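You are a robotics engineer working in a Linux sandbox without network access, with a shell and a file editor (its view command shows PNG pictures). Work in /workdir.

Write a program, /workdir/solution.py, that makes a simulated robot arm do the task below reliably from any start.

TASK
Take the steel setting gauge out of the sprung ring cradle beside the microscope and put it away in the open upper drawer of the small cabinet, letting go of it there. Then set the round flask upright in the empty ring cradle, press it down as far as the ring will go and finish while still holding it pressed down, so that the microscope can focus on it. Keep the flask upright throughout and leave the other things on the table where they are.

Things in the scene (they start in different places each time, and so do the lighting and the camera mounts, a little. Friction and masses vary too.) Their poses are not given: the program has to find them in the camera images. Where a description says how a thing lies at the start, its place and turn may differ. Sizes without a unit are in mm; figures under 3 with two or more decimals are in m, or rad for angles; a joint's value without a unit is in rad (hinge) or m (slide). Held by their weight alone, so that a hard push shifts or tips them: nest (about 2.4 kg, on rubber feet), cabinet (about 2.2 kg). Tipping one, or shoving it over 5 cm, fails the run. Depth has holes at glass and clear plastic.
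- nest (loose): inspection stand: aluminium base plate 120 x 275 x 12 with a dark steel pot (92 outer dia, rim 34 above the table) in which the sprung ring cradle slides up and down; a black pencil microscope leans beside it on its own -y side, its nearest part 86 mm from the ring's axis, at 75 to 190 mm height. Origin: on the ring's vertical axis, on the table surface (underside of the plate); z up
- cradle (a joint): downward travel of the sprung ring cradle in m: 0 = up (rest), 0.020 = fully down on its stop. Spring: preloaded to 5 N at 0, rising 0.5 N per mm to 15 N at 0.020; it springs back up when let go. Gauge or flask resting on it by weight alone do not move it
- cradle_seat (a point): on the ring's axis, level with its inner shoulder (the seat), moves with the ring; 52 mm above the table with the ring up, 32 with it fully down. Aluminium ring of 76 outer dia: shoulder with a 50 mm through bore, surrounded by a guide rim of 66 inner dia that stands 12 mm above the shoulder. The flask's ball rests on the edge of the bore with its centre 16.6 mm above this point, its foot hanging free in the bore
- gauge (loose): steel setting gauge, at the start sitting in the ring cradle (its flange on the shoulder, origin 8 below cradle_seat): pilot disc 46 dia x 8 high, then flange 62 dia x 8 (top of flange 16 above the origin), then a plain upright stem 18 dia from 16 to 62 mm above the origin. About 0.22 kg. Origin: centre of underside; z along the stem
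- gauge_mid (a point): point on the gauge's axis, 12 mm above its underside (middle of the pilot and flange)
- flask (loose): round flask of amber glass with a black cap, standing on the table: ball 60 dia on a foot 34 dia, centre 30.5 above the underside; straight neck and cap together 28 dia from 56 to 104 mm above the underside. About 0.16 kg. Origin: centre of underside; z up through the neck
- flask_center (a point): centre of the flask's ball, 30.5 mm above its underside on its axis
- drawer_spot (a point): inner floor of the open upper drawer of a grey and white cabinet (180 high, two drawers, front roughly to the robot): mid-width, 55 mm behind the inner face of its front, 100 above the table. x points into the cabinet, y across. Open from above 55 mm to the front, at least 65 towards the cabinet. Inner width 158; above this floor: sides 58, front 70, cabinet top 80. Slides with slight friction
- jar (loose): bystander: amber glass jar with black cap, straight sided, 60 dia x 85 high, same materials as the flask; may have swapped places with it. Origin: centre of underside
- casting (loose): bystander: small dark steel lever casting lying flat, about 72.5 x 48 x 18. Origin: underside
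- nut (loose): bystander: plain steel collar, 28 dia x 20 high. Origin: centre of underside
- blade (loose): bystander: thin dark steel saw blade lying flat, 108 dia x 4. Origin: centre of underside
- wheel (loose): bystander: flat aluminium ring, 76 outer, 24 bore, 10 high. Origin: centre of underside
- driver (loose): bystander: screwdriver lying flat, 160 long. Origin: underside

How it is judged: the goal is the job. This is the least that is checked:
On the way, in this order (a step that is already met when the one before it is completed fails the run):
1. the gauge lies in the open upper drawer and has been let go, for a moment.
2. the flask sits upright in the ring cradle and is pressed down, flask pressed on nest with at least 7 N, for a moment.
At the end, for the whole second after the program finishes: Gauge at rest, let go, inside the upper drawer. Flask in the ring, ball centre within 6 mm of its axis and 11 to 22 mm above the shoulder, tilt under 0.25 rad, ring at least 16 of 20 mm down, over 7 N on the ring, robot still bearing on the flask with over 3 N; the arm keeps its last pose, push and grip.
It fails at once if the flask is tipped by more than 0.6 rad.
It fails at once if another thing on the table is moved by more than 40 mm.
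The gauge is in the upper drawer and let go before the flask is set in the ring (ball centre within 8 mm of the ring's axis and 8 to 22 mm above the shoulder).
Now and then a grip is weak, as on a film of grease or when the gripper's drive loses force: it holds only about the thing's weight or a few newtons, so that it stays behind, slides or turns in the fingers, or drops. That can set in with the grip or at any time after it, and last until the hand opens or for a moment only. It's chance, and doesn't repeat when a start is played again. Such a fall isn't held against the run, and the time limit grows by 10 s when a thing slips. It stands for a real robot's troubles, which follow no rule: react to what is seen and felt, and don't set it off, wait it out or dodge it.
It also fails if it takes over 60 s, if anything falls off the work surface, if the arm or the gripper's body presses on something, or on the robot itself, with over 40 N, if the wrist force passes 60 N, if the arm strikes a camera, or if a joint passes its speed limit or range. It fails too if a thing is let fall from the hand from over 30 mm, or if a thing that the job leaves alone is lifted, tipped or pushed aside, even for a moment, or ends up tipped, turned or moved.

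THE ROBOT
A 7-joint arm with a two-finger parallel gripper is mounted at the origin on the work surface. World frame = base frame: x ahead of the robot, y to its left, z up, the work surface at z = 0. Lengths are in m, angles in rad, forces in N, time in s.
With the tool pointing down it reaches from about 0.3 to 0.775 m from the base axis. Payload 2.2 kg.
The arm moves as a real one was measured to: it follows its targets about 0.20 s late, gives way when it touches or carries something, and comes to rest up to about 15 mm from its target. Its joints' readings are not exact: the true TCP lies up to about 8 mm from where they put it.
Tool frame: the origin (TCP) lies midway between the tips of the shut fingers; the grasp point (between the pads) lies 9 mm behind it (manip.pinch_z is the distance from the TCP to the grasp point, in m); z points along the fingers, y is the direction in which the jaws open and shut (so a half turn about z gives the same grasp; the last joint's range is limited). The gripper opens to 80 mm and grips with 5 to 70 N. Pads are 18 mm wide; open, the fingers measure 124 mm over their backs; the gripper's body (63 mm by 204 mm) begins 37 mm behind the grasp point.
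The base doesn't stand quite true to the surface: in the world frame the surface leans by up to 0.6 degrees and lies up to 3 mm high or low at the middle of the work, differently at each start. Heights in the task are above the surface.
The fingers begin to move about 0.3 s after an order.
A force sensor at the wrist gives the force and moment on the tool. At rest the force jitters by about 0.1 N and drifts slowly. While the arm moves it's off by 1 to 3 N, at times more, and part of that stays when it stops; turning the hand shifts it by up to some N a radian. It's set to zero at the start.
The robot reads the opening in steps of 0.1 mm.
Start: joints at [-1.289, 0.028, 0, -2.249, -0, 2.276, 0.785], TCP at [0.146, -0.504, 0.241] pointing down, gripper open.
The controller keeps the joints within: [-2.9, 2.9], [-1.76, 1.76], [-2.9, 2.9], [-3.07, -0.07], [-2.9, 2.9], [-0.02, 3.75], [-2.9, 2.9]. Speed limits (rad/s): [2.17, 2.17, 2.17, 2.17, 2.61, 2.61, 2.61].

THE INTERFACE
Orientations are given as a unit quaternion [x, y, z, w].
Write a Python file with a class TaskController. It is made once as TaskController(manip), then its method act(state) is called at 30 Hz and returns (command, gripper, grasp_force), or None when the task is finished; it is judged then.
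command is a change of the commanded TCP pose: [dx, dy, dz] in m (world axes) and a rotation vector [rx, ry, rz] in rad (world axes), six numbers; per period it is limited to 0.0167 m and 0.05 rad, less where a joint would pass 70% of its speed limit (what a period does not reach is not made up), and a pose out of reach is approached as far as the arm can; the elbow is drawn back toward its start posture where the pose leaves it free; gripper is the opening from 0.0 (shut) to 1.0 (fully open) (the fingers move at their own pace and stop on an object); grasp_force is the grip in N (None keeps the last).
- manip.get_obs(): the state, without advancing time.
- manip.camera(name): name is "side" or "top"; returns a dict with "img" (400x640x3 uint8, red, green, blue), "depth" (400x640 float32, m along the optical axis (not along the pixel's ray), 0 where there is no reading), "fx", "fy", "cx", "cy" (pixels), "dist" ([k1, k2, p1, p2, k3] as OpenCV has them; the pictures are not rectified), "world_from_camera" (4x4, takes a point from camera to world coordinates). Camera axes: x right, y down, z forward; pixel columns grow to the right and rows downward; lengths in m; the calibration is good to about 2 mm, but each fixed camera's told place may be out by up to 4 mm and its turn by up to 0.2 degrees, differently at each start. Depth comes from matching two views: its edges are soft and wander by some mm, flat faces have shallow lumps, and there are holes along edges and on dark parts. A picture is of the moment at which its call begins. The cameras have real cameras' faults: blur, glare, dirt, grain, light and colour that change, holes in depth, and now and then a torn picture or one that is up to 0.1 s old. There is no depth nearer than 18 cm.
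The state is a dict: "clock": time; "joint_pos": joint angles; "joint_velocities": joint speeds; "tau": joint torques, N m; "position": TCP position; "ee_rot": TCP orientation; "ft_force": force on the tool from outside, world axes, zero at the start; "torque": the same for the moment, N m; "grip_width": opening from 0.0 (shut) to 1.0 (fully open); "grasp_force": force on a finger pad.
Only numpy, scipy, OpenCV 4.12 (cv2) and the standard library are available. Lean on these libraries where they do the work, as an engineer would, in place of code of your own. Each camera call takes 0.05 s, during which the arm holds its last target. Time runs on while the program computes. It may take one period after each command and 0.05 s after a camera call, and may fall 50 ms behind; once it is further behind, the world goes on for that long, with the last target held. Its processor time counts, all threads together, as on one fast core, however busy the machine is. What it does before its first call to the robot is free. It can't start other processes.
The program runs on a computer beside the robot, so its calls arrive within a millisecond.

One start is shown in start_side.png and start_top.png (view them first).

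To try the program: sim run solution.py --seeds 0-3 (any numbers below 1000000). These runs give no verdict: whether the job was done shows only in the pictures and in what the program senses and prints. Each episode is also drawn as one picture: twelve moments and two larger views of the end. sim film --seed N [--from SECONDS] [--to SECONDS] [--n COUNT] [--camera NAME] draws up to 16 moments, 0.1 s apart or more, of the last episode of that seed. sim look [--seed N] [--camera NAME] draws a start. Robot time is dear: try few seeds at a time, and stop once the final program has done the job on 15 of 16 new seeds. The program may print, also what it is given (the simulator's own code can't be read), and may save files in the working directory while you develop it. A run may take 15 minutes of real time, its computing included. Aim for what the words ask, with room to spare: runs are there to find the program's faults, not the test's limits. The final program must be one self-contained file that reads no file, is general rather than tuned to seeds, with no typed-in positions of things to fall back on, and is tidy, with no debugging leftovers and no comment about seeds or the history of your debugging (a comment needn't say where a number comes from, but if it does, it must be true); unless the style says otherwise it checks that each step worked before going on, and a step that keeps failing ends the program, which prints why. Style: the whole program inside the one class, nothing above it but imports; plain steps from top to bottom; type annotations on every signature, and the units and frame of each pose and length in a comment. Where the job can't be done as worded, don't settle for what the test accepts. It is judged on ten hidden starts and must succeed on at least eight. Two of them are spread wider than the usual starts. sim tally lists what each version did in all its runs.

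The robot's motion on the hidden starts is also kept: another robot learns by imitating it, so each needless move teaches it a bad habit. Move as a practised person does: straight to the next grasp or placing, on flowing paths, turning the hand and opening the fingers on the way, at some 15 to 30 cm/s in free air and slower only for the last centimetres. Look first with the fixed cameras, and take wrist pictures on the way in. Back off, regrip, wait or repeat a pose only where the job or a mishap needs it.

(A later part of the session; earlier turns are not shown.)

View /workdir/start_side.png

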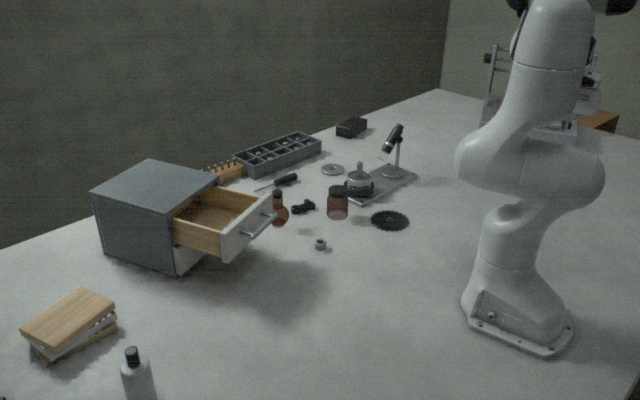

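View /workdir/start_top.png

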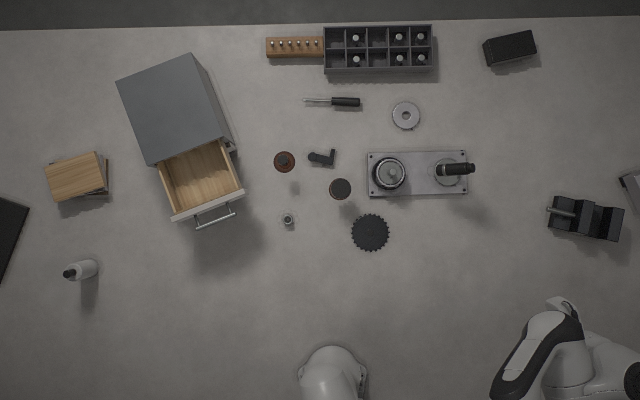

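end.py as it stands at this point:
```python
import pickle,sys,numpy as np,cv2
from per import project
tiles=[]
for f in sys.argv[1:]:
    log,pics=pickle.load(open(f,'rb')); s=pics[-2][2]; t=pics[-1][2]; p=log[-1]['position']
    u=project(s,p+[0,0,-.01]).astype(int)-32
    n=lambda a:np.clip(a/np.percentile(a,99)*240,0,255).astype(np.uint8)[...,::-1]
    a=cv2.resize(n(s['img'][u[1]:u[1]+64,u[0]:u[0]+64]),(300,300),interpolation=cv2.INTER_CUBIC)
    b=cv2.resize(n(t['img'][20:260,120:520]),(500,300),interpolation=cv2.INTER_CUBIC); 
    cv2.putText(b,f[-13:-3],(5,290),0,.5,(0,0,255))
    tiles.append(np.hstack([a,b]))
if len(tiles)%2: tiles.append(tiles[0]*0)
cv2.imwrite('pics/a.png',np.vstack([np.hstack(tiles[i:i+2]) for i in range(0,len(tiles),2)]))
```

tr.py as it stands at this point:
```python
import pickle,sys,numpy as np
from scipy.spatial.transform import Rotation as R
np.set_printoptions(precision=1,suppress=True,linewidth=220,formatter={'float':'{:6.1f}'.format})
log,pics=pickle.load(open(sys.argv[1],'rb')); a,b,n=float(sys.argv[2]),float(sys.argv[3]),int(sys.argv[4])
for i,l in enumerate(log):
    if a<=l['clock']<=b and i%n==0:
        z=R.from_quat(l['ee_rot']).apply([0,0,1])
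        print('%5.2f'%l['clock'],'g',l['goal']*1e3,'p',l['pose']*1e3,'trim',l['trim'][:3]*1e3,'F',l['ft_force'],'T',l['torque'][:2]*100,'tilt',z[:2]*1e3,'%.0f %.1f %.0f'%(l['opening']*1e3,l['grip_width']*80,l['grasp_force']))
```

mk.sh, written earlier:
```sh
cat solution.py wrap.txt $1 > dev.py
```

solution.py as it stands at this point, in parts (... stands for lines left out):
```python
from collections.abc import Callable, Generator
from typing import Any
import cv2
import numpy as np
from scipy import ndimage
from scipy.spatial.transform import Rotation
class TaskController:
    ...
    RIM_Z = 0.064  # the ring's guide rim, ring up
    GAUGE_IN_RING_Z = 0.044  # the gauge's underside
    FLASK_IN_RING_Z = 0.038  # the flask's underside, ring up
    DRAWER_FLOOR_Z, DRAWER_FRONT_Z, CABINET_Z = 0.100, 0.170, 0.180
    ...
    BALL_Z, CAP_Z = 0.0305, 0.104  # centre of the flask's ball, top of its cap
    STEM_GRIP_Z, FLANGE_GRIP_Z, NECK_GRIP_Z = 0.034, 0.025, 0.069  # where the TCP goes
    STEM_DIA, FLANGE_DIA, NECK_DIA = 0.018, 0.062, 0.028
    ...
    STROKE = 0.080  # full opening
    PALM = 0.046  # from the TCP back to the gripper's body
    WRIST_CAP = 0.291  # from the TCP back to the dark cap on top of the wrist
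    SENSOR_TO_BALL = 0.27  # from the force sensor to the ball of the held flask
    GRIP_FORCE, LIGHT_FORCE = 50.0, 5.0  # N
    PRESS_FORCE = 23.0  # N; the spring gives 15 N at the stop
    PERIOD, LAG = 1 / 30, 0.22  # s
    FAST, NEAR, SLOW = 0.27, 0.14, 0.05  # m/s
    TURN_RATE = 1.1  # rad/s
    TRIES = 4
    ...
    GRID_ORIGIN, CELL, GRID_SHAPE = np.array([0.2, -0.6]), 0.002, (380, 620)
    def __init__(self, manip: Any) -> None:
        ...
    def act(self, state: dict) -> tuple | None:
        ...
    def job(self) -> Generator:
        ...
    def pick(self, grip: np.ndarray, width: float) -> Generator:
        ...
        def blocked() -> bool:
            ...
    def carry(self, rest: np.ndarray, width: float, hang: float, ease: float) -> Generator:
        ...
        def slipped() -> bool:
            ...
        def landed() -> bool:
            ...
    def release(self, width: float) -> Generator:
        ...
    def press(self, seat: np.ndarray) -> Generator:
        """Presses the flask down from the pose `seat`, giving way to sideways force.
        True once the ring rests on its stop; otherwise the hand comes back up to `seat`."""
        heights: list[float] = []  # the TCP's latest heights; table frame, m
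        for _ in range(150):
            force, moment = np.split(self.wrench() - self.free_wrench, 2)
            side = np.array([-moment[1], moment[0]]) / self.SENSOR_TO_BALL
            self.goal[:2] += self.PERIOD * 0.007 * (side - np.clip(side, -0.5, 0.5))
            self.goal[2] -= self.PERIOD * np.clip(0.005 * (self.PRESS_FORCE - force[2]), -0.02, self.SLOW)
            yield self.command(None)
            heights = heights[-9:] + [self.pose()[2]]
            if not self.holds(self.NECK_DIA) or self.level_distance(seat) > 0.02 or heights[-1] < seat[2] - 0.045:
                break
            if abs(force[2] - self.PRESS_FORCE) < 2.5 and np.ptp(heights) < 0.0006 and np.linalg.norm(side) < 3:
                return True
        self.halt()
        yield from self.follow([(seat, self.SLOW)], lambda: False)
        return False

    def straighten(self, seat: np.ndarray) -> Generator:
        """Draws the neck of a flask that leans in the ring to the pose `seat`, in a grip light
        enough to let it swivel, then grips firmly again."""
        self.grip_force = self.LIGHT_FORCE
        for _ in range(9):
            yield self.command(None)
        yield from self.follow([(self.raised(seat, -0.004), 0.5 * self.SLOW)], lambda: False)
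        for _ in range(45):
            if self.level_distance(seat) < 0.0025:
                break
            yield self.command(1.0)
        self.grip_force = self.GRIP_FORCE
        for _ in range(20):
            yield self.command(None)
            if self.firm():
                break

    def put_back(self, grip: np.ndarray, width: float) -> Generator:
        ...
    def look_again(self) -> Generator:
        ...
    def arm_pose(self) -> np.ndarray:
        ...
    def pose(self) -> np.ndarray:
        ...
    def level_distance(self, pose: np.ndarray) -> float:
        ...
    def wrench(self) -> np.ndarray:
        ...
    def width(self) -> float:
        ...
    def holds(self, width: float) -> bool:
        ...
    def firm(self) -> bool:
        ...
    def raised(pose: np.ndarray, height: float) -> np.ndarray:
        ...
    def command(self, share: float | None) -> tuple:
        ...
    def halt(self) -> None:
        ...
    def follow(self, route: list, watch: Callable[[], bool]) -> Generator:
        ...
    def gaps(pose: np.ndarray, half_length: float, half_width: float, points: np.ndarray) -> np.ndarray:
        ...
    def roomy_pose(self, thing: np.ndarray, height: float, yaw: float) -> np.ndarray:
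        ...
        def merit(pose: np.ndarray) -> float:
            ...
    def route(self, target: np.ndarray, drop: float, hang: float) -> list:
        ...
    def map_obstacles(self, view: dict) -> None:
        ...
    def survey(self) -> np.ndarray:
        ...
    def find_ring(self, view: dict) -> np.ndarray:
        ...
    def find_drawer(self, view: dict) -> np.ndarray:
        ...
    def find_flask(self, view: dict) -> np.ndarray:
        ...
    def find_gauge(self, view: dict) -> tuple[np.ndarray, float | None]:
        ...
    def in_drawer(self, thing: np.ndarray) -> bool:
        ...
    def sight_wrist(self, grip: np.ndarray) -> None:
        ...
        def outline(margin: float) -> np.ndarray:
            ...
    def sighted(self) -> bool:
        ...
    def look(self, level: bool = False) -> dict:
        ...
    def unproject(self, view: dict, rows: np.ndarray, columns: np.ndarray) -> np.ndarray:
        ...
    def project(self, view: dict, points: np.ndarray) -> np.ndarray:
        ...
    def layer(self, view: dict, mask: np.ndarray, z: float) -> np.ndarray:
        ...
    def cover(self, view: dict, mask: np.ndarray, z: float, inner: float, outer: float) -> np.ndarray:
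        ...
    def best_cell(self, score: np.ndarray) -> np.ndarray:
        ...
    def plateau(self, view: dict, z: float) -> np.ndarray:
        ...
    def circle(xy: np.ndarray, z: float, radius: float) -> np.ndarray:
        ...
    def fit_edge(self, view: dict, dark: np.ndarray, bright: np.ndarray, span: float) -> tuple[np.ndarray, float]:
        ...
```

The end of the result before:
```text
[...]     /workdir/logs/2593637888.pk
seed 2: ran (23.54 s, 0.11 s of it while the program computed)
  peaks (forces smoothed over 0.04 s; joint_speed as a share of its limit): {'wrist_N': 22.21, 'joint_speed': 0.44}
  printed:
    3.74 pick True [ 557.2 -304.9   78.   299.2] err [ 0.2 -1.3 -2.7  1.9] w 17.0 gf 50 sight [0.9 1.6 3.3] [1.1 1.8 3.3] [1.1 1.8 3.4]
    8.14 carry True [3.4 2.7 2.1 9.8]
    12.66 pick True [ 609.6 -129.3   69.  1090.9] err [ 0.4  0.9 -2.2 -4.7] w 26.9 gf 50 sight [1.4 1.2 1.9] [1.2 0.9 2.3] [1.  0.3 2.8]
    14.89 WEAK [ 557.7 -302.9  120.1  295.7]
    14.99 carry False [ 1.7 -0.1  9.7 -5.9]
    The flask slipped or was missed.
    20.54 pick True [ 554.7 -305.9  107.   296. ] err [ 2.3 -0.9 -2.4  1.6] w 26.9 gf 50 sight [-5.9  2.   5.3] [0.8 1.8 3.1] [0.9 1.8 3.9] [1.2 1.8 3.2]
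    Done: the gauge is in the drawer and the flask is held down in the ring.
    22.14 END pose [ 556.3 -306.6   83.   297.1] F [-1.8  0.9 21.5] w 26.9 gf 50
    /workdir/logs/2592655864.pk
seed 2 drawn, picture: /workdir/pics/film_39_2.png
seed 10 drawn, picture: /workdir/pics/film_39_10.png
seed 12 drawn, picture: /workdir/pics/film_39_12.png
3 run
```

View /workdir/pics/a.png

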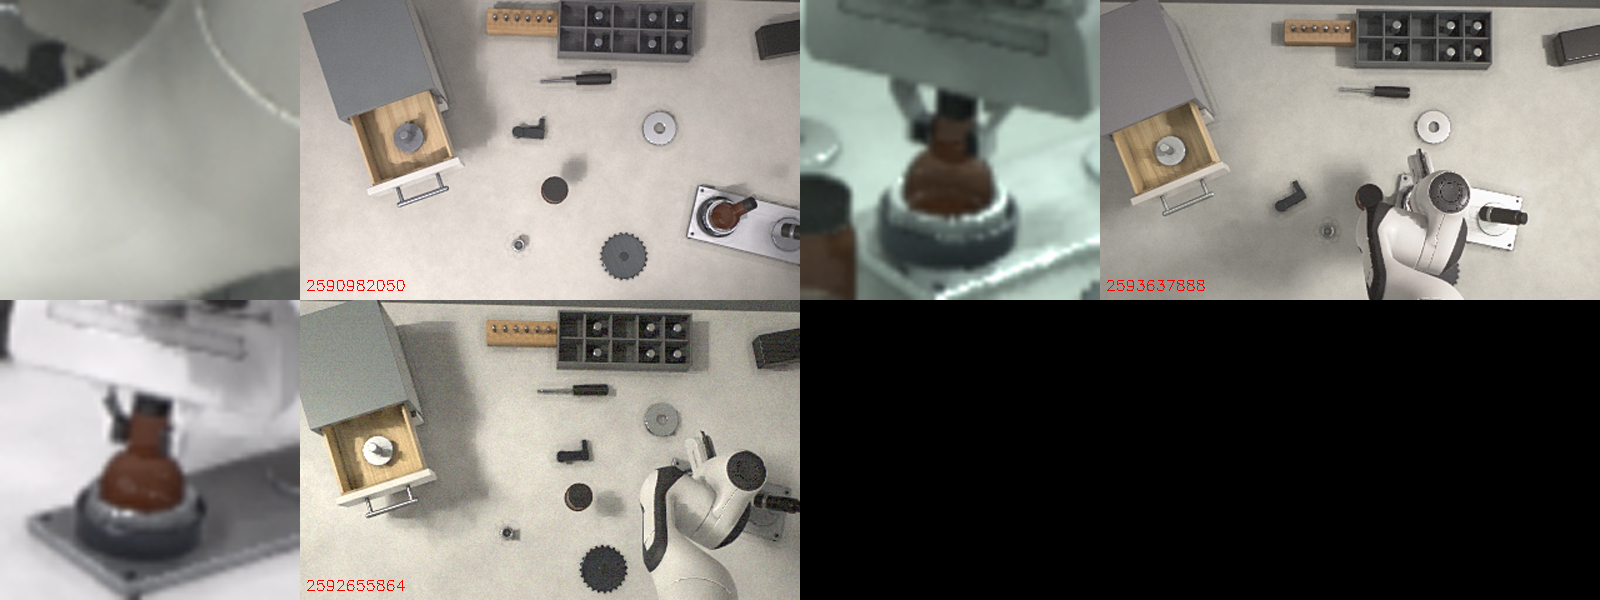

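```bash
cd /workdir; python3 - <<'E'
s=open('solution.py').read()
def rep(a,b):
    global s
    assert a in s,a
    s=s.replace(a,b)
rep("""np.linalg.norm(side) < 3:
                return True
        self.halt()
        yield from self.follow([(seat, self.SLOW)], lambda: False)
        return False""","""np.linalg.norm(side) < 3:
                if self.level_distance(seat) < 0.007:  # further off the ring's axis, the flask leans
                    return True
                break
        self.halt()
        yield from self.straighten(np.append(seat[:3], self.goal[3]))
        return False""")
rep("True once the ring rests on its stop; otherwise the hand comes back up to `seat`.","True once the ring rests on its stop with the flask upright; otherwise the ring is let up again.")
open('solution.py','w').write(s)
E
cat > tilt.txt <<'E'
    once=False
    def carry(s,rest,w,*a):
        r=yield from super().carry(rest,w,*a)
        if r and w==.028 and not s.once:
            s.once=True; s.halt()
            yield from s.straighten(rest+[.003,-.010,0,0]); s.note('tilted',(s.pose()-rest)*1e3)
            yield from s.release(w)
            for _ in range(10): yield s.command(None)
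            return False
        return r
    def straighten(s,seat):
        yield from super().straighten(seat); s.note('straightened',(s.pose()-seat)*1e3)
    def find_flask(s,v):
        f=super().find_flask(v); print('flask-ring',(f[:2]-s.ring)*1e3); return f
E
sh mk.sh tilt.txt; sim run dev.py --seeds 0,13 | tee o.txt; python3 end.py $(grep -o 'logs/.*pk' o.txt)
```

View /workdir/pics/a.png

```text
seed 0: ran (25.49 s, 0.14 s of it while the program computed)
  peaks (forces smoothed over 0.04 s; joint_speed as a share of its limit): {'wrist_N': 22.15, 'joint_speed': 0.48}
  printed:
    flask-ring [591.9 -70.9]
    4.11 pick True [ 620.4 -228.4   78.   297.3] err [ 0.2 -1.2 -2.9  2.7] w 17.0 gf 50 sight [-0.2 -0.3  0.6] [0.3 0.1 1.5] [0.3 0.3 2. ]
    11.59 pick True [ 591.9  -70.9   69.  1080.7] err [ 1.   0.6 -2.8 -4.7] w 26.9 gf 50 sight [ 0.9  0.6 -0.5] [ 1.1  0.4 -0.5] [0.3 0.8 0. ]
    14.26 WEAK [ 622.3 -230.1  103.3  285. ]
    15.86 straightened [-0.1  2.4 -2.1 -3.9]
    15.86 tilted [ 2.9 -7.6 -2.1 -3.9]
    The flask slipped or was missed.
    flask-ring [ 1.4 -2.7]
    22.46 pick True [ 621.8 -231.   107.   294.3] err [ 1.9 -0.9 -2.9 -0.6] w 27.0 gf 50 sight [-0.6  0.6  2. ] [-0.2  0.4  1.6] [0.  0.3 1.1]
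    24.09 press True [  2.4  -3.2 -24.4  -1.3]
    Done: the gauge is in the drawer and the flask is held down in the ring.
    24.09 END pose [ 622.8 -231.6   82.6  296. ] F [-1.8  0.9 20.7] w 27.0 gf 50
    /workdir/logs/2655304429.pk
seed 13: ran (26.17 s, 0.12 s of it while the program computed)
  peaks (forces smoothed over 0.04 s; joint_speed as a share of its limit): {'wrist_N': 22.76, 'joint_speed': 0.51}
  printed:
    flask-ring [577.7  -1.5]
    4.35 pick True [ 666.3 -158.9   78.   265.9] err [ 0.  -0.8 -3.2 -0.9] w 17.0 gf 50 sight [-2.6  1.4 -0.1] [-2.1  1.2 -1. ] [-2.1  1.6 -0.7]
    12.10 pick True [ 577.7   -1.5   69.  1147.5] err [-0.3  0.8 -0.6 -3.8] w 26.9 gf 50 sight [-1.2  0.6  0.2] [-1.5  0.3 -0.3] [-1.4  0.2  0.2]
    14.90 WEAK [ 668.6 -159.5  101.7  255.7]
    16.27 straightened [ 0.2  2.4 -3.  -4.4]
    16.27 tilted [ 3.2 -7.6 -3.  -4.4]
    The flask slipped or was missed.
    flask-ring [-0.  -2.7]
    23.03 pick True [ 666.3 -161.6  107.   262.1] err [ 2.1 -0.5 -3.6  0.4] w 26.9 gf 50 sight [-2.6  1.8 -0.8] [-2.6  1.8 -0.4] [-2.2  1.8 -0.7]
    24.77 press True [  1.2  -3.2 -25.4  -0.8]
    Done: the gauge is in the drawer and the flask is held down in the ring.
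    24.77 END pose [ 667.5 -162.1   81.6  265.1] F [-1.4  0.9 21.5] w 26.9 gf 50
    /workdir/logs/2655969747.pk
seed 0 drawn, picture: /workdir/pics/film_41_0.png
seed 13 drawn, picture: /workdir/pics/film_41_13.png
2 run
```

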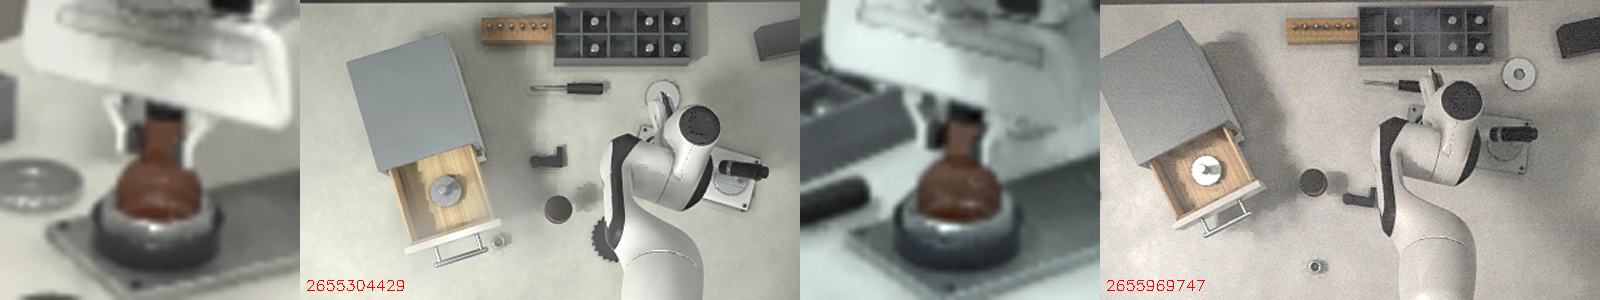

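```bash
cd /workdir; sed -i 's/self.raised(seat, -0.004), 0.5 \* self.SLOW/self.raised(seat, -0.009), 0.5 * self.SLOW/' solution.py; sed -i 's/\[.003,-.010,0,0\]/[.003,-.013,0,0]/' tilt.txt; sh mk.sh tilt.txt; sim run dev.py --seeds 13 | tee o.txt; python3 end.py $(grep -o 'logs/.*pk' o.txt)
```

View /workdir/pics/a.png

```text
seed 13: ran (27.39 s, 0.14 s of it while the program computed)
  peaks (forces smoothed over 0.04 s; joint_speed as a share of its limit): {'wrist_N': 19.84, 'joint_speed': 0.51}
  printed:
    flask-ring [577.7  -1.5]
    4.38 pick True [ 666.3 -158.9   78.   265.9] err [ 0.  -0.8 -3.1 -0.8] w 17.0 gf 50 sight [-2.7  1.  -1.1] [-2.2  1.4 -0.1] [-2.   1.6 -0.6]
    12.12 pick True [ 577.7   -1.5   69.  1147.5] err [-0.4  0.8 -0.6 -4.1] w 26.9 gf 50 sight [-1.2  0.6  0.4] [-1.4  0.4  0.2] [-1.4  0.8 -0.2]
    14.89 WEAK [ 668.4 -159.7  102.4  255. ]
    16.32 straightened [ 0.2  2.4 -4.7 -8.7]
    16.32 tilted [  3.2 -10.6  -4.7  -8.7]
    The flask slipped or was missed.
    flask-ring [ 1.  -5.9]
    23.12 pick True [ 667.4 -164.8  107.   257.8] err [ 1.9 -0.6 -3.4  0.6] w 26.9 gf 50 sight [-3.2  1.5  0.1] [-2.4  1.3 -1.5] [-2.2  1.8 -0.6]
    23.16 WEAK [ 669.2 -165.4  103.7  258.5]
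    24.76 straightened [ 1.4 -1.6 -7.2  6.3]
    25.99 press True [  1.1  -2.3 -24.5  -4.1]
    Done: the gauge is in the drawer and the flask is held down in the ring.
    25.99 END pose [ 667.4 -161.2   82.5  261.7] F [-1.4  0.3 19.4] w 26.8 gf 50
    /workdir/logs/2702826639.pk
seed 13 drawn, picture: /workdir/pics/film_42_13.png
1 run
```

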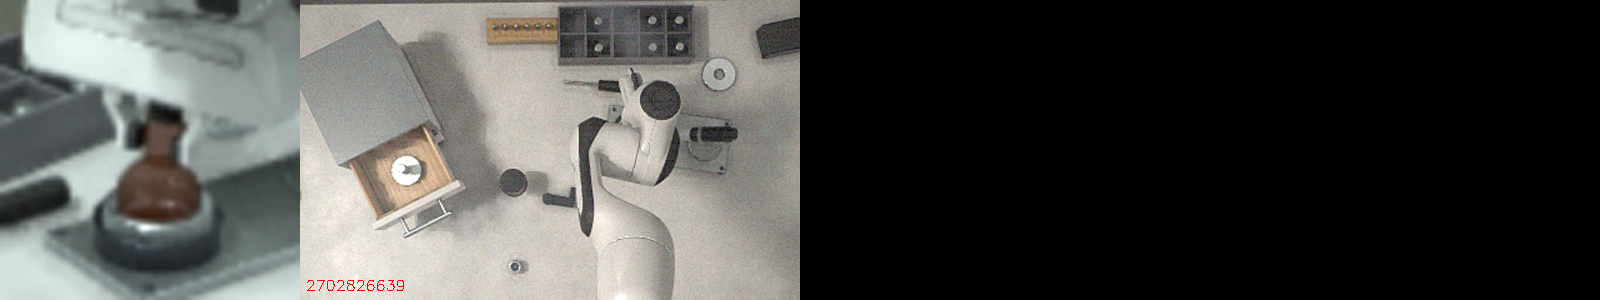

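```bash
cd /workdir; sh mk.sh; sim run dev.py --seeds 100-107 > o.txt; sed 's/ sight.*//' o.txt | grep -v drawn; python3 end.py $(grep -o 'logs/.*pk' o.txt)
```

View /workdir/pics/a.png

```text
seed 100: ran (17.37 s, 0.12 s of it while the program computed)
  peaks (forces smoothed over 0.04 s; joint_speed as a share of its limit): {'wrist_N': 21.68, 'joint_speed': 0.44}
  printed:
    3.86 pick True [ 568.5 -263.5   78.   265.9] err [ 0.3 -1.2 -3.3  6.8] w 17.0 gf 50
    7.79 carry True [ 3.6  0.6 -4.1 12.9]
    11.68 pick True [ 437.9    8.4   69.  1119.2] err [ 0.4  0.4 -1.6 -5.3] w 26.9 gf 50
    12.01 WEAK [ 438.3    8.9   67.9 1116.2]
    14.74 carry True [  2.6   0.1  -3.5 -11.9]
    15.97 press True [  1.3   0.3 -26.1  -3.2]
    Done: the gauge is in the drawer and the flask is held down in the ring.
    15.97 END pose [ 569.8 -263.2   80.9  262.7] F [-1.4  0.8 20.3] w 26.9 gf 50
    /workdir/logs/2743608550.pk
seed 101: ran (17.48 s, 0.13 s of it while the program computed)
  peaks (forces smoothed over 0.04 s; joint_speed as a share of its limit): {'wrist_N': 21.9, 'joint_speed': 0.37}
  printed:
    3.93 pick True [ 582.1 -266.8   78.   270.2] err [-0.1 -1.  -2.9  5.9] w 17.0 gf 50
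    7.60 carry True [ 0.6  0.6 -5.9  5.1]
    11.75 pick True [656.1  41.6  69.  363.3] err [ 2.1  0.7 -2.3 -4.6] w 27.0 gf 50
    14.85 carry True [ 0.9 -1.4 -2.8  4.8]
    16.08 press True [ -0.1  -1.6 -23.   -1.3]
    Done: the gauge is in the drawer and the flask is held down in the ring.
    16.08 END pose [ 582.  -268.5   84.   268.9] F [-2.5  0.9 20.8] w 27.0 gf 50
    /workdir/logs/2736903276.pk
seed 102: ran (17.68 s, 0.15 s of it while the program computed)
  peaks (forces smoothed over 0.04 s; joint_speed as a share of its limit): {'wrist_N': 21.83, 'joint_speed': 0.27}
  printed:
    3.68 pick True [ 537.4 -322.    78.   260.2] err [-0.1 -0.9 -3.1 -0.3] w 17.0 gf 50
    8.05 carry True [ 4.2  1.8  0.4 12.9]
    11.98 pick True [ 587.7    2.9   69.  1105. ] err [-0.5  0.7 -0.5 -2.1] w 26.9 gf 50
    15.08 carry True [  0.8   0.1  -0.4 -15.1]
    16.28 press True [ -0.8   0.8 -20.9  -2.6]
    Done: the gauge is in the drawer and the flask is held down in the ring.
    16.28 END pose [ 536.6 -321.2   86.1  257.6] F [-1.8  1.7 20.7] w 26.9 gf 50
    /workdir/logs/2737103368.pk
seed 103: ran (16.12 s, 0.14 s of it while the program computed)
  peaks (forces smoothed over 0.04 s; joint_speed as a share of its limit): {'wrist_N': 22.69, 'joint_speed': 0.28}
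  printed:
    3.88 pick True [ 500.  -175.4   78.   262.6] err [ 0.3 -0.7 -3.4 -1.8] w 17.0 gf 50
    7.41 carry True [ 3.2  0.7 -1.7 10.6]
    11.12 pick True [568.8 -55.3  69.  903. ] err [-0.4  0.7 -0.2 -2.1] w 26.9 gf 50
    13.59 carry True [ 1.4  0.5 -0.9 -3.5]
    14.72 press True [  0.1   0.4 -20.6  -8.1]
    Done: the gauge is in the drawer and the flask is held down in the ring.
    14.72 END pose [ 500.1 -175.    86.4  254.4] F [-1.8  1.  20.7] w 26.9 gf 50
    /workdir/logs/2735246629.pk
seed 104: ran (16.9 s, 0.12 s of it while the program computed)
  peaks (forces smoothed over 0.04 s; joint_speed as a share of its limit): {'wrist_N': 23.49, 'joint_speed': 0.28}
  printed:
    3.55 pick True [ 461.3 -264.8   78.   278.8] err [ 1.  -0.6 -2.4  8.5] w 17.0 gf 50
    7.48 carry True [ 3.1  1.  -1.6 11.5]
    11.57 pick True [ 623.2 -126.4   69.  1149.9] err [ 1.   0.9 -3.2 -6.6] w 26.9 gf 50
    11.90 WEAK [ 624.8 -126.2   68.5 1145.4]
    14.33 carry True [ 3.5  0.1 -4.2 -3.6]
    15.50 press True [  2.7  -0.1 -26.8  -9.3]
    Done: the gauge is in the drawer and the flask is held down in the ring.
    15.50 END pose [ 464.  -264.9   80.2  269.5] F [-1.6  1.  21.1] w 27.3 gf 26
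    /workdir/logs/2766896774.pk
seed 105: ran (17.52 s, 0.15 s of it while the program computed)
  peaks (forces smoothed over 0.04 s; joint_speed as a share of its limit): {'wrist_N': 21.53, 'joint_speed': 0.29}
  printed:
    3.93 pick True [ 557.8 -222.1   78.   271.1] err [-0.1 -0.7 -3.3 -1.9] w 17.0 gf 50
    8.10 carry True [ 3.   1.3 -3.8 10.2]
    12.18 pick True [ 484.     0.1   69.  1150.3] err [-0.3  0.6 -1.1 -6.4] w 26.9 gf 50
    14.92 carry True [  1.2  -0.6  -0.1 -10.6]
    16.12 press True [ -0.2  -0.7 -19.8 -11.4]
    Done: the gauge is in the drawer and the flask is held down in the ring.
    16.12 END pose [ 557.5 -222.8   87.2  259.7] F [-1.3  1.  19.9] w 26.9 gf 50
    /workdir/logs/2763869906.pk
seed 106: ran (16.74 s, 0.16 s of it while the program computed)
  peaks (forces smoothed over 0.04 s; joint_speed as a share of its limit): {'wrist_N': 22.21, 'joint_speed': 0.33}
  printed:
    3.59 pick True [ 464.4 -267.1   78.   278.1] err [-0.1 -1.  -2.9  7.9] w 17.0 gf 50
    7.22 carry True [ 4.1  1.8  0.1 12.7]
    11.11 pick True [564.5  15.5  69.  527.4] err [ 0.3 -0.  -1.7  2.6] w 27.0 gf 49
    14.14 carry True [ 1.3 -1.2 -3.  -0.9]
    15.34 press True [  0.1  -1.1 -23.2  -6.7]
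    Done: the gauge is in the drawer and the flask is held down in the ring.
    15.34 END pose [ 464.5 -268.2   83.8  271.4] F [-1.4  1.1 20.9] w 27.0 gf 49
    /workdir/logs/2761883946.pk
seed 107: ran (20.58 s, 0.15 s of it while the program computed)
  peaks (forces smoothed over 0.04 s; joint_speed as a share of its limit): {'wrist_N': 22.66, 'joint_speed': 0.31}
  printed:
    3.58 pick True [ 478.  -290.5   78.   304. ] err [-0.3 -0.9 -3.   8.2] w 17.0 gf 50
    3.75 WEAK [ 477.9 -291.3   75.1  309.7]
    3.78 carry False [  -48.9  -693.5   -58.6 -1610.7]
    The gauge slipped or was missed.
    6.00 pick True [ 478.  -290.5   78.   304. ] err [ 0.7 -0.4 -1.4 -2.2] w 17.0 gf 50
    10.63 carry True [ 3.4  1.2 -3.5 10. ]
    15.25 pick True [ 580.5 -118.3   69.  1099. ] err [ 0.9  1.  -3.3 -6. ] w 26.9 gf 50
    18.02 carry True [ 2.1 -1.2 -7.1 -6.2]
    19.18 press True [  1.   -1.4 -27.1 -13.9]
    Done: the gauge is in the drawer and the flask is held down in the ring.
    19.18 END pose [ 479.  -291.9   79.9  290. ] F [-1.   0.7 20.8] w 26.9 gf 50
    /workdir/logs/2779012878.pk
8 run
```

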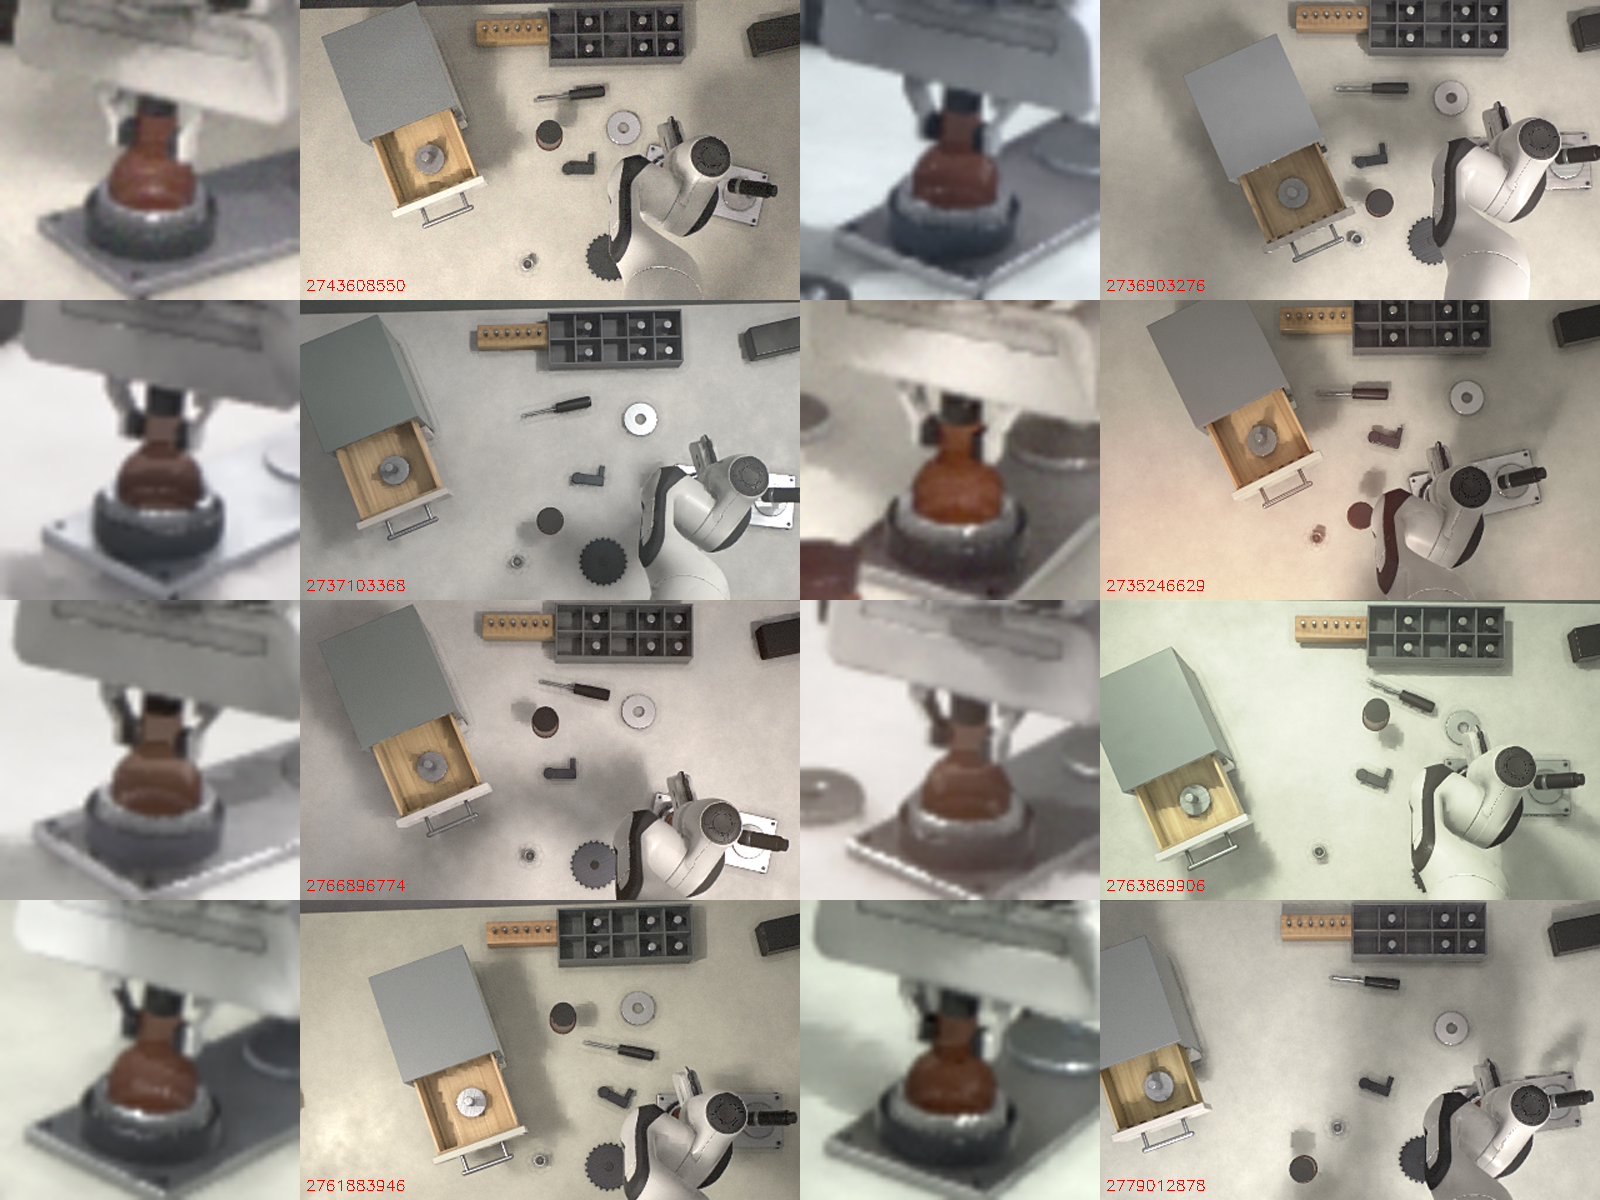

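```bash
cd /workdir; python3 tr.py logs/2743608550.pk 11.8 13 3 | cut -c1-8,40-; echo; python3 tr.py logs/2766896774.pk 11.7 16 5| cut -c1-8,40-
cat > still.py <<'E'
import pickle,sys,numpy as np,cv2
tiles=[]
for f in sys.argv[1:]:
    log,pics=pickle.load(open(f,'rb'))
    g=lambda c:(lambda a:np.clip(a/cv2.GaussianBlur(a,(0,0),25)*150,0,255))(c['img'].astype(np.float32).mean(2))[20:290,100:520]
    a,b=g(pics[1][2]),g(pics[-1][2]); tiles.append(np.dstack([b,b,a]).astype(np.uint8))
    t=np.array([l['clock'] for l in log]);p=np.array([l['position'] for l in log]);v=np.linalg.norm(p[3:]-p[:-3],axis=1)/(t[3:]-t[:-3])
    print(f,'vmax %.2f'%v[3:].max(),'min pad force while held',round(min([l['grasp_force'] for a,l in zip(log,log[5:]) if a['grasp_force']>35 and l['opening']==0])))
while len(tiles)%4: tiles.append(tiles[0]*0)
cv2.imwrite('pics/b.png',np.vstack([np.hstack(tiles[i:i+4]) for i in range(0,len(tiles),4)]))
E
python3 still.py $(grep -o 'logs/.*pk' o.txt)
```

View /workdir/pics/b.png

```text
11.88 g  [ 437.9    9.2   67.3 1115.3] trim [   2.1   -0.6    2.7] F [   1.4    1.7   -0.2] T [  12.1   -2.5] tilt [  -7.9   -6.0] 0 26.9 50
11.97 g  [ 438.1    9.0   67.5 1116.2] trim [   2.1   -0.9    3.9] F [   1.5    1.5   -1.9] T [   6.1    0.2] tilt [  -7.4   -5.7] 0 27.0 34
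12.07 g  [ 438.8    8.7   69.7 1116.1] trim [   1.7   -0.9    6.1] F [   1.2    1.0   -2.4] T [   6.1   -4.5] tilt [  -5.2   -5.2] 0 27.3 24
12.18 g  [ 439.4    8.6   76.3 1115.7] trim [   1.2   -1.0    9.3] F [   0.5    1.4   -1.3] T [   5.4   -2.8] tilt [  -6.5   -3.9] 0 27.3 24
12.28 g  [ 440.5    8.9   88.3 1114.9] trim [   0.3   -1.2   12.5] F [   0.4    1.1   -2.0] T [   6.6   -3.0] tilt [  -7.8   -1.7] 0 27.3 24
12.38 g  [ 442.1    8.5  104.5 1112.4] trim [  -1.2   -1.4   14.4] F [   0.8    1.7   -2.4] T [  10.2   -2.7] tilt [  -7.1    1.3] 0 27.3 24
12.47 g  [ 444.3    4.8  121.6 1102.8] trim [  -2.5   -2.0   14.5] F [   0.6    3.8   -1.8] T [  17.9   -0.6] tilt [  -3.8    4.3] 0 27.3 24
12.57 g  [ 447.6   -5.9  136.1 1077.6] trim [  -2.8   -2.8   12.7] F [   2.0    3.7   -0.7] T [  20.8    2.4] tilt [   1.4    6.2] 0 27.3 24
12.68 g  [ 453.1  -25.3  145.8 1027.6] trim [  -1.8   -3.4    9.6] F [   1.0    3.7   -0.2] T [  15.4    4.1] tilt [   6.7    6.3] 0 27.3 24
12.78 g  [ 460.1  -50.3  151.8  958.9] trim [   0.5   -3.1    6.1] F [   0.7   -0.4   -4.2] T [   5.4    2.6] tilt [  11.0    4.4] 0 27.3 24
12.88 g  [ 468.8  -77.0  155.5  882.1] trim [   3.7   -2.0    2.3] F [   1.2   -0.1   -2.4] T [   2.0    4.8] tilt [  14.2    0.2] 0 27.3 24
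12.97 g  [ 479.6 -102.6  157.0  802.6] trim [   6.8   -0.6   -0.7] F [   0.4   -2.2   -0.1] T [  -0.9    4.3] tilt [  15.1   -5.1] 0 27.3 24

11.73 g  [ 624.3 -124.8   66.7 1143.6] trim [   0.7   -0.9    6.1] F [  -0.2    1.5   -1.2] T [   4.1   -4.5] tilt [ -14.3    5.8] 0 26.9 50
11.90 g  [ 624.8 -126.2   68.5 1145.4] trim [  -0.0   -1.2    7.7] F [  -0.6    1.3   -2.4] T [   1.7   -0.2] tilt [ -11.9    4.8] 0 27.2 29
12.07 g  [ 628.1 -127.6   79.8 1148.3] trim [  -2.7   -0.4   10.5] F [  -2.4    1.0   -2.2] T [   1.6   -2.7] tilt [   0.4    1.6] 0 27.3 26
12.23 g  [ 629.8 -128.2  103.3 1150.3] trim [  -6.3    0.4   12.8] F [  -0.0    2.9   -1.8] T [   4.3   -5.5] tilt [   5.7    2.3] 0 27.3 26
12.40 g  [ 623.4 -132.8  129.3 1118.1] trim [  -9.9    0.9   12.1] F [   0.1    1.4    0.2] T [  13.5  -11.8] tilt [   9.8    5.9] 0 27.3 26
12.57 g  [ 600.0 -153.0  145.7 1004.7] trim [ -13.3    1.6   10.3] F [   0.1    1.5   -2.5] T [  10.7  -10.6] tilt [   5.8    1.5] 0 27.3 26
12.73 g  [ 562.4 -184.6  154.3  837.7] trim [ -13.8    4.5    9.7] F [  -1.1    0.6   -3.2] T [  -0.1   -3.0] tilt [ -12.7   -1.3] 0 27.3 26
12.90 g  [ 523.6 -214.2  162.1  650.9] trim [ -11.3    8.1    9.8] F [  -0.8    0.3   -3.1] T [  -3.2   -3.3] tilt [ -24.6    1.1] 0 27.3 26
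13.07 g  [ 489.8 -237.7  167.4  469.6] trim [  -8.5    9.0    9.1] F [   1.0   -0.4   -0.3] T [  -3.2   -1.2] tilt [ -25.2    4.6] 0 27.3 26
13.23 g  [ 464.7 -254.2  164.3  340.2] trim [  -5.9    7.1    7.4] F [  -0.6    0.5   -0.6] T [  -8.0    4.3] tilt [ -22.9    6.2] 0 27.3 26
13.40 g  [ 453.4 -260.1  154.4  289.4] trim [  -1.6    4.7    4.6] F [  -0.6   -0.5   -1.8] T [  -3.6    2.0] tilt [ -22.2    3.8] 0 27.3 26
13.57 g  [ 453.4 -259.8  144.4  279.6] trim [   2.8    2.1    1.2] F [  -0.3    0.4   -1.3] T [   0.3   -6.5] tilt [ -20.9    0.2] 0 27.3 26
13.73 g  [ 455.3 -258.4  132.1  278.4] trim [   5.9   -1.4    0.3] F [   0.1    0.2   -1.2] T [   4.1   -6.0] tilt [ -20.0   -0.4] 0 27.3 26
13.90 g  [ 457.3 -260.6  121.3  275.3] trim [   8.1   -3.7    0.6] F [   0.4    0.2   -2.5] T [   2.7   -6.0] tilt [ -21.1   -0.9] 0 27.3 26
14.07 g  [ 459.8 -264.0  113.0  272.4] trim [   8.9   -4.1    0.9] F [   0.4    0.1   -0.6] T [   0.1   -8.0] tilt [ -21.4   -1.8] 0 27.3 26
14.23 g  [ 462.8 -265.3  106.1  272.9] trim [   8.3   -3.8    0.6] F [   0.9    0.6    0.1] T [  15.1  -32.2] tilt [ -18.4   -3.0] 0 27.3 26
14.40 g  [ 464.6 -264.9  100.7  274.7] trim [   7.3   -3.9   -0.1] F [   0.4    1.4    3.1] T [  35.2   -2.4] tilt [ -15.7   -3.1] 0 27.3 26
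14.57 g  [ 464.7 -265.0   96.1  273.9] trim [   7.3   -3.9   -0.1] F [  -0.9    1.3    6.4] T [  30.6   30.5] tilt [ -13.9   -1.8] 0 27.3 26
14.73 g  [ 464.7 -264.9   91.4  273.3] trim [   7.3   -3.9   -0.1] F [  -2.2    1.6    8.0] T [  34.1   51.4] tilt [ -12.2   -1.0] 0 27.3 26
14.90 g  [ 464.7 -264.9   86.6  272.8] trim [   7.3   -3.9   -0.1] F [  -3.0    1.7   10.7] T [  39.7   69.7] tilt [ -10.4   -0.6] 0 27.3 26
15.07 g  [ 464.6 -264.9   81.7  272.1] trim [   7.3   -3.9   -0.1] F [  -3.0    1.9   13.0] T [  45.2   79.3] tilt [  -8.1   -0.4] 0 27.3 26
15.23 g  [ 464.7 -265.3   80.3  270.8] trim [   7.3   -3.9   -0.1] F [  -5.8    3.5   23.1] T [  80.8  154.3] tilt [  -3.4   -1.1] 0 27.3 26
15.40 g  [ 464.3 -265.1   80.2  269.9] trim [   7.3   -3.9   -0.1] F [  -3.1    2.1   21.6] T [  48.0   93.3] tilt [   3.8   -3.2] 0 27.3 26
logs/2743608550.pk vmax 0.31 min pad force while held 24
logs/2736903276.pk vmax 0.32 min pad force while held 50
logs/2737103368.pk vmax 0.32 min pad force while held 50
logs/2735246629.pk vmax 0.30 min pad force while held 50
logs/2766896774.pk vmax 0.32 min pad force while held 26
logs/2763869906.pk vmax 0.32 min pad force while held 50
logs/2761883946.pk vmax 0.33 min pad force while held 49
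logs/2779012878.pk vmax 0.32 min pad force while held 5
```

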